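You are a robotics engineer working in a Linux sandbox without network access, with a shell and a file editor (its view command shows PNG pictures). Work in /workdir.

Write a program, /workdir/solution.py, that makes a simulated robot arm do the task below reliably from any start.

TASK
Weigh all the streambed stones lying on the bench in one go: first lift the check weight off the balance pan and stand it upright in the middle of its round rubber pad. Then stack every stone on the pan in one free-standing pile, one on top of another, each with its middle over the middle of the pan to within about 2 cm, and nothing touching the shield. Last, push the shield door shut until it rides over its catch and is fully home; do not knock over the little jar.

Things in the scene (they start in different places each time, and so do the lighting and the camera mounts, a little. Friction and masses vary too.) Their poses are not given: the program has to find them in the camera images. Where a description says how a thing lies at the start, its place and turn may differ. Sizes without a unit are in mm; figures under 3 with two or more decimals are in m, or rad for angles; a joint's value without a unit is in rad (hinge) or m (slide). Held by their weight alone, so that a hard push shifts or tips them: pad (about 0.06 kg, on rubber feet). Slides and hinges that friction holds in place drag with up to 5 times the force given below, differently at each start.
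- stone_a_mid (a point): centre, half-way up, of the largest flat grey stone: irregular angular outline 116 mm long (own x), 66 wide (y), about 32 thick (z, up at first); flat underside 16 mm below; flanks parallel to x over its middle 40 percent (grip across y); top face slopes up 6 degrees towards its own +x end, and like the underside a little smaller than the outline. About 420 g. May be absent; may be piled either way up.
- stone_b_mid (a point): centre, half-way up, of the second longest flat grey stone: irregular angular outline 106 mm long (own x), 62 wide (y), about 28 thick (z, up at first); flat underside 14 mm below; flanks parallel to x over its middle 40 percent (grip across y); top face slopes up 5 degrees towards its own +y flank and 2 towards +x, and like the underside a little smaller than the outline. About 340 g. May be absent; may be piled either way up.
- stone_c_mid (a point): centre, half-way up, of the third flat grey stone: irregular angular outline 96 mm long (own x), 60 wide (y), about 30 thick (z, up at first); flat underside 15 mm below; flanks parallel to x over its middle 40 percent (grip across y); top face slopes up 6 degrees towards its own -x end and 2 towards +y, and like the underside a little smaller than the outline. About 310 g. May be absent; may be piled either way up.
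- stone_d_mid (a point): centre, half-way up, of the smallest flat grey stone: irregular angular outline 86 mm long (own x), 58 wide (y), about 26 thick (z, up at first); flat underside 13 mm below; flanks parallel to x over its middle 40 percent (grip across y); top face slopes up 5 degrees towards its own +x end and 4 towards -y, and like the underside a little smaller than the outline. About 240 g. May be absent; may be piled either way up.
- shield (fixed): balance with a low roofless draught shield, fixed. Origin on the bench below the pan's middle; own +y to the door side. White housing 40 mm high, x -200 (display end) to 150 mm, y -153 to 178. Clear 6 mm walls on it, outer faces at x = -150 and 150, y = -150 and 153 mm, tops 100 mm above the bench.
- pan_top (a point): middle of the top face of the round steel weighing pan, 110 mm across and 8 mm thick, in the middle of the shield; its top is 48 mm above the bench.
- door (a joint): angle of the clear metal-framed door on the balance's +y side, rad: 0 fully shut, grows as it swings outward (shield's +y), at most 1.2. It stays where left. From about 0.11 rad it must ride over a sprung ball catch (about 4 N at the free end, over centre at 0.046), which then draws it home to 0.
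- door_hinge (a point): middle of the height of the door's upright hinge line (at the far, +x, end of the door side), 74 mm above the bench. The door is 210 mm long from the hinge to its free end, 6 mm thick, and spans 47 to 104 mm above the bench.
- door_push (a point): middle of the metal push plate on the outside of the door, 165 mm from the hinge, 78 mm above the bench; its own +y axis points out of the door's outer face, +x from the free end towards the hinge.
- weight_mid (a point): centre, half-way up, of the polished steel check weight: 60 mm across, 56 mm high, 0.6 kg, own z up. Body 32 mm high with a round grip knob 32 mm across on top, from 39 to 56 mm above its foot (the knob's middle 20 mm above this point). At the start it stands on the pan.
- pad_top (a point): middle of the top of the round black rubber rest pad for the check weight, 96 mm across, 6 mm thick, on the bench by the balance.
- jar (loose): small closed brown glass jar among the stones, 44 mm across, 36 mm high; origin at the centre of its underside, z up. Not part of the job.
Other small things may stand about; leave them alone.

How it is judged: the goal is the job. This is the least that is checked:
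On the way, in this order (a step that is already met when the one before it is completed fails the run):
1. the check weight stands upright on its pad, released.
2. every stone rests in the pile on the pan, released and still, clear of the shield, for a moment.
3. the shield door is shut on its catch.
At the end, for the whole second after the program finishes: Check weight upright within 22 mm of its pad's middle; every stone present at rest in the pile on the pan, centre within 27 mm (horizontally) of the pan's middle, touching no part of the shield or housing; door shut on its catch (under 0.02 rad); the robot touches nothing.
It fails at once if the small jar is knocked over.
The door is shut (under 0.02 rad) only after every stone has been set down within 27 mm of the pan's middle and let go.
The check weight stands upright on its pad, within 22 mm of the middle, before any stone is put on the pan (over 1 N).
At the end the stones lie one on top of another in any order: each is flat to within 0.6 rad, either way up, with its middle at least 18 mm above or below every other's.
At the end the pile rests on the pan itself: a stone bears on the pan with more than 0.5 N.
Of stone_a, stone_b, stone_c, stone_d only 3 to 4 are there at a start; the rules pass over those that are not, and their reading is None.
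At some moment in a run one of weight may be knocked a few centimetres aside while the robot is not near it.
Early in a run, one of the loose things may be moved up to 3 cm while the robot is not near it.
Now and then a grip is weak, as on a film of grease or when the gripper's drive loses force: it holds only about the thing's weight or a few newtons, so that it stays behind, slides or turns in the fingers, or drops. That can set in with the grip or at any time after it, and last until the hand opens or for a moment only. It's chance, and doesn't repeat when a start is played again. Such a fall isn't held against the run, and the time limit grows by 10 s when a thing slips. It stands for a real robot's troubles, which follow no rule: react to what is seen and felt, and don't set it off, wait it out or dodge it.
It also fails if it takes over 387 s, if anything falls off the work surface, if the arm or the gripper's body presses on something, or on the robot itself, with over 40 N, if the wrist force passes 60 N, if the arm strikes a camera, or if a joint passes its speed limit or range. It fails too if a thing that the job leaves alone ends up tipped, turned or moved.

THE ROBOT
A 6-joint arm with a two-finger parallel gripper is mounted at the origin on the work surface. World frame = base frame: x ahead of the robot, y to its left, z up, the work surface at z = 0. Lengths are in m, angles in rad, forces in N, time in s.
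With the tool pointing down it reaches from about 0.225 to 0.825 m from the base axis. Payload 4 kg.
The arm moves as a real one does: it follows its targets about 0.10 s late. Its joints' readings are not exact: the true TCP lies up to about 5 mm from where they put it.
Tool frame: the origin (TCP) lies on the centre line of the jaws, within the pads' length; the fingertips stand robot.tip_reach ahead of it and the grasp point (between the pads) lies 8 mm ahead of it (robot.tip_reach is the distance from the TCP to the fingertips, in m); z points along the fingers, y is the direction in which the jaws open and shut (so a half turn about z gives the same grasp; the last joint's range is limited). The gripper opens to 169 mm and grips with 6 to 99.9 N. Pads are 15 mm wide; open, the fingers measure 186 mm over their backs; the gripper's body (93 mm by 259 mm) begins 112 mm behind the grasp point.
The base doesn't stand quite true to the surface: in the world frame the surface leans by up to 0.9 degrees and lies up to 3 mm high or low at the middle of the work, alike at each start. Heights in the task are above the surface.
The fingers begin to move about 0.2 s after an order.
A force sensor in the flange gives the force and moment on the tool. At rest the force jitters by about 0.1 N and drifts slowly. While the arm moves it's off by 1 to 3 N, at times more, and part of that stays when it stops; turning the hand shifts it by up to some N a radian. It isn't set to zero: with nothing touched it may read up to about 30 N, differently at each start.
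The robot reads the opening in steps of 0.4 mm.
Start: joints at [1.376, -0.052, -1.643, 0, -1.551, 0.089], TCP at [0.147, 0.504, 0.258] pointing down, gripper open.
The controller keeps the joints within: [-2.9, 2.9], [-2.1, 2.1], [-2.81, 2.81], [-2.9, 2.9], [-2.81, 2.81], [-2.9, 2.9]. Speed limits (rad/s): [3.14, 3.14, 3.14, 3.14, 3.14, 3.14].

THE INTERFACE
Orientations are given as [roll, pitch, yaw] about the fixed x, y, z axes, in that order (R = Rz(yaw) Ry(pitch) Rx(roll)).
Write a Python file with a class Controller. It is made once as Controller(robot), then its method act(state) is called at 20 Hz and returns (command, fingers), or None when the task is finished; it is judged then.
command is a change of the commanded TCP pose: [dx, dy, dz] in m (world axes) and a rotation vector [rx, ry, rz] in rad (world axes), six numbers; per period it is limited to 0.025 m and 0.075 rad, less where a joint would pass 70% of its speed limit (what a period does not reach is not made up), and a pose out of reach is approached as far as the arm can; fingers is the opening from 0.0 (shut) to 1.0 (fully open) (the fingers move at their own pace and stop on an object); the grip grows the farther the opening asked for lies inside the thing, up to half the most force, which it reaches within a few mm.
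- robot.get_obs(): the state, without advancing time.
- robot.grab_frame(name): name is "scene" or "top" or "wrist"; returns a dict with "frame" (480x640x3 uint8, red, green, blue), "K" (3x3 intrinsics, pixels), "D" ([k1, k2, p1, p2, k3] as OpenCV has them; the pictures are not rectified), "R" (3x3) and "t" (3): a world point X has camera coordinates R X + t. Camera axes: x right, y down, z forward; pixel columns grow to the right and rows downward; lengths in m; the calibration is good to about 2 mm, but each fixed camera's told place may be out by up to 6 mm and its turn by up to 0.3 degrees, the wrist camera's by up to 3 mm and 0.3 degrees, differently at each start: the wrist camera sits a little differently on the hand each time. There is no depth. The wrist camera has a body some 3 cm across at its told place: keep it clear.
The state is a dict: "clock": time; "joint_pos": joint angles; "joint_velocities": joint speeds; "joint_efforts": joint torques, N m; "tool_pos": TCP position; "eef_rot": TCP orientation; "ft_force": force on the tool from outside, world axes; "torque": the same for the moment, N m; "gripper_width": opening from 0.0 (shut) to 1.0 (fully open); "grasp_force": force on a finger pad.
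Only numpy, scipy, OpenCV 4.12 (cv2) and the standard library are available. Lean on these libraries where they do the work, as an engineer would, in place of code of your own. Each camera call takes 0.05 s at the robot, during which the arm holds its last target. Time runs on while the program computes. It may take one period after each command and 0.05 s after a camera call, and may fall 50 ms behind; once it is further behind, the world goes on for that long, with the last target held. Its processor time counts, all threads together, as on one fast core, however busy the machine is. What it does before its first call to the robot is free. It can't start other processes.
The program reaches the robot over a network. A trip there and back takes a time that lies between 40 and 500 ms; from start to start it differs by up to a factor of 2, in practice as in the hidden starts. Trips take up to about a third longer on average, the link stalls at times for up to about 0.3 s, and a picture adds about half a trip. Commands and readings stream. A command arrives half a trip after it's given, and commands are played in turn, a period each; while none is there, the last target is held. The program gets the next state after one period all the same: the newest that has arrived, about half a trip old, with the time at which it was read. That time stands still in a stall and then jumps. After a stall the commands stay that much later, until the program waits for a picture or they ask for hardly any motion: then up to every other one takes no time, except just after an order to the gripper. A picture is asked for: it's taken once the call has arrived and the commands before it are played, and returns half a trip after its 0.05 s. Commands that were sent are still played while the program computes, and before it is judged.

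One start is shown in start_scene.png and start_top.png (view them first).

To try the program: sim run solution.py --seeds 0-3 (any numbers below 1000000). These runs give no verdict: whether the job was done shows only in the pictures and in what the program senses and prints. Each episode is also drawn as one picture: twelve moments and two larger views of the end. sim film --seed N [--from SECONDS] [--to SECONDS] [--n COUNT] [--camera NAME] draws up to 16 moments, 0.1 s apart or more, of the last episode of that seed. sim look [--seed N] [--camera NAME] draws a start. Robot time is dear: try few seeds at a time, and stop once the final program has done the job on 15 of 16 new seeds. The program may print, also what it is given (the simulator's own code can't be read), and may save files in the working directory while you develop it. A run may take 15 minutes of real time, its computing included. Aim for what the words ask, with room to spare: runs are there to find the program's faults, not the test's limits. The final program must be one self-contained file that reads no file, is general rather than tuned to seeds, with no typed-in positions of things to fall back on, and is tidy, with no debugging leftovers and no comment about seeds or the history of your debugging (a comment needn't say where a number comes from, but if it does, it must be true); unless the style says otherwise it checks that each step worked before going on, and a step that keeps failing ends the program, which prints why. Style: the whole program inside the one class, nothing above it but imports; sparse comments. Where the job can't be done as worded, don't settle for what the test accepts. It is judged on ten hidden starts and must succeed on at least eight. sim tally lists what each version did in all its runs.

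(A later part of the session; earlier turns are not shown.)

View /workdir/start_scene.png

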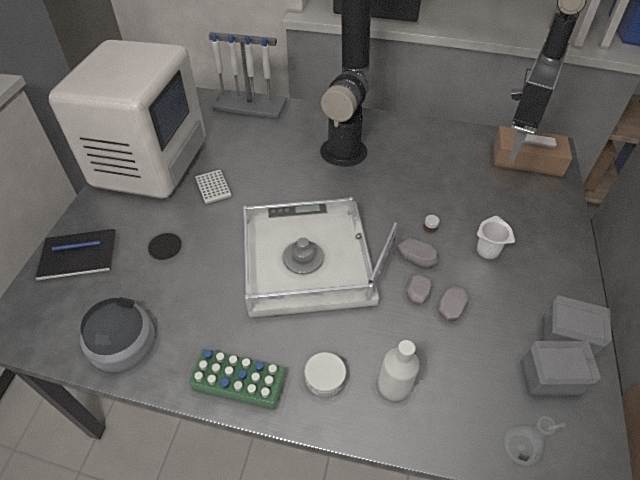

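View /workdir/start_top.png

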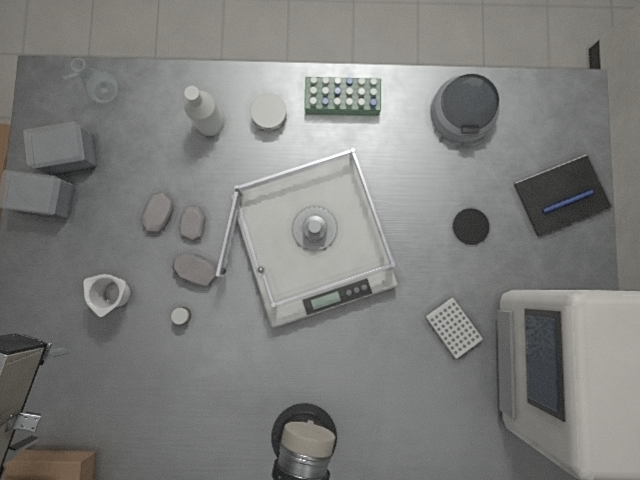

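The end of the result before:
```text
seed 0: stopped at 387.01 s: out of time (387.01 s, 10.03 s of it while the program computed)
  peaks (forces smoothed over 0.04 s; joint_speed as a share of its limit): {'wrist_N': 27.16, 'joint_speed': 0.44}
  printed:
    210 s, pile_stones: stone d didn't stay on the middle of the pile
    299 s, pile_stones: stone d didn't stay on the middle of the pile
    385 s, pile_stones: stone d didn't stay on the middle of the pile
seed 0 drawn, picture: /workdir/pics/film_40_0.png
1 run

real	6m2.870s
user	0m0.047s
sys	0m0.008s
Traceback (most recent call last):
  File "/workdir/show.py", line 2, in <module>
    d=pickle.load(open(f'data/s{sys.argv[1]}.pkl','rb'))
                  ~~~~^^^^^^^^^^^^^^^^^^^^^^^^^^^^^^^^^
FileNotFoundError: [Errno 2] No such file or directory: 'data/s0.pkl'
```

View /workdir/pics/film_40_0.png

```bash
cd /workdir; sim film --seed 0 --from 190 --to 215 --n 12 --camera wrist
```

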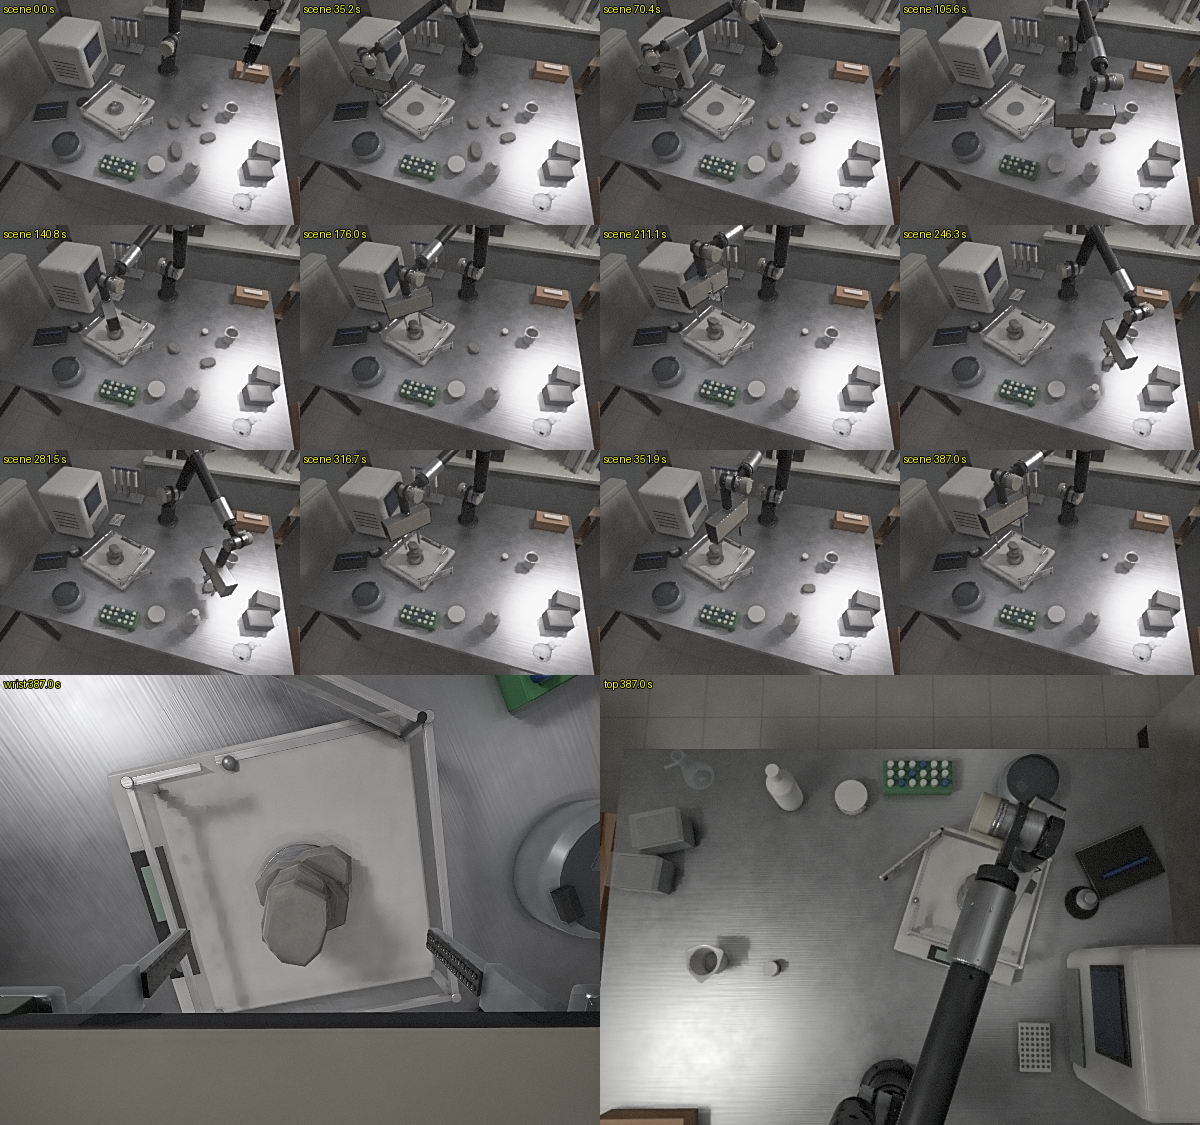

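```text
picture: /workdir/pics/part_0_0.png
```

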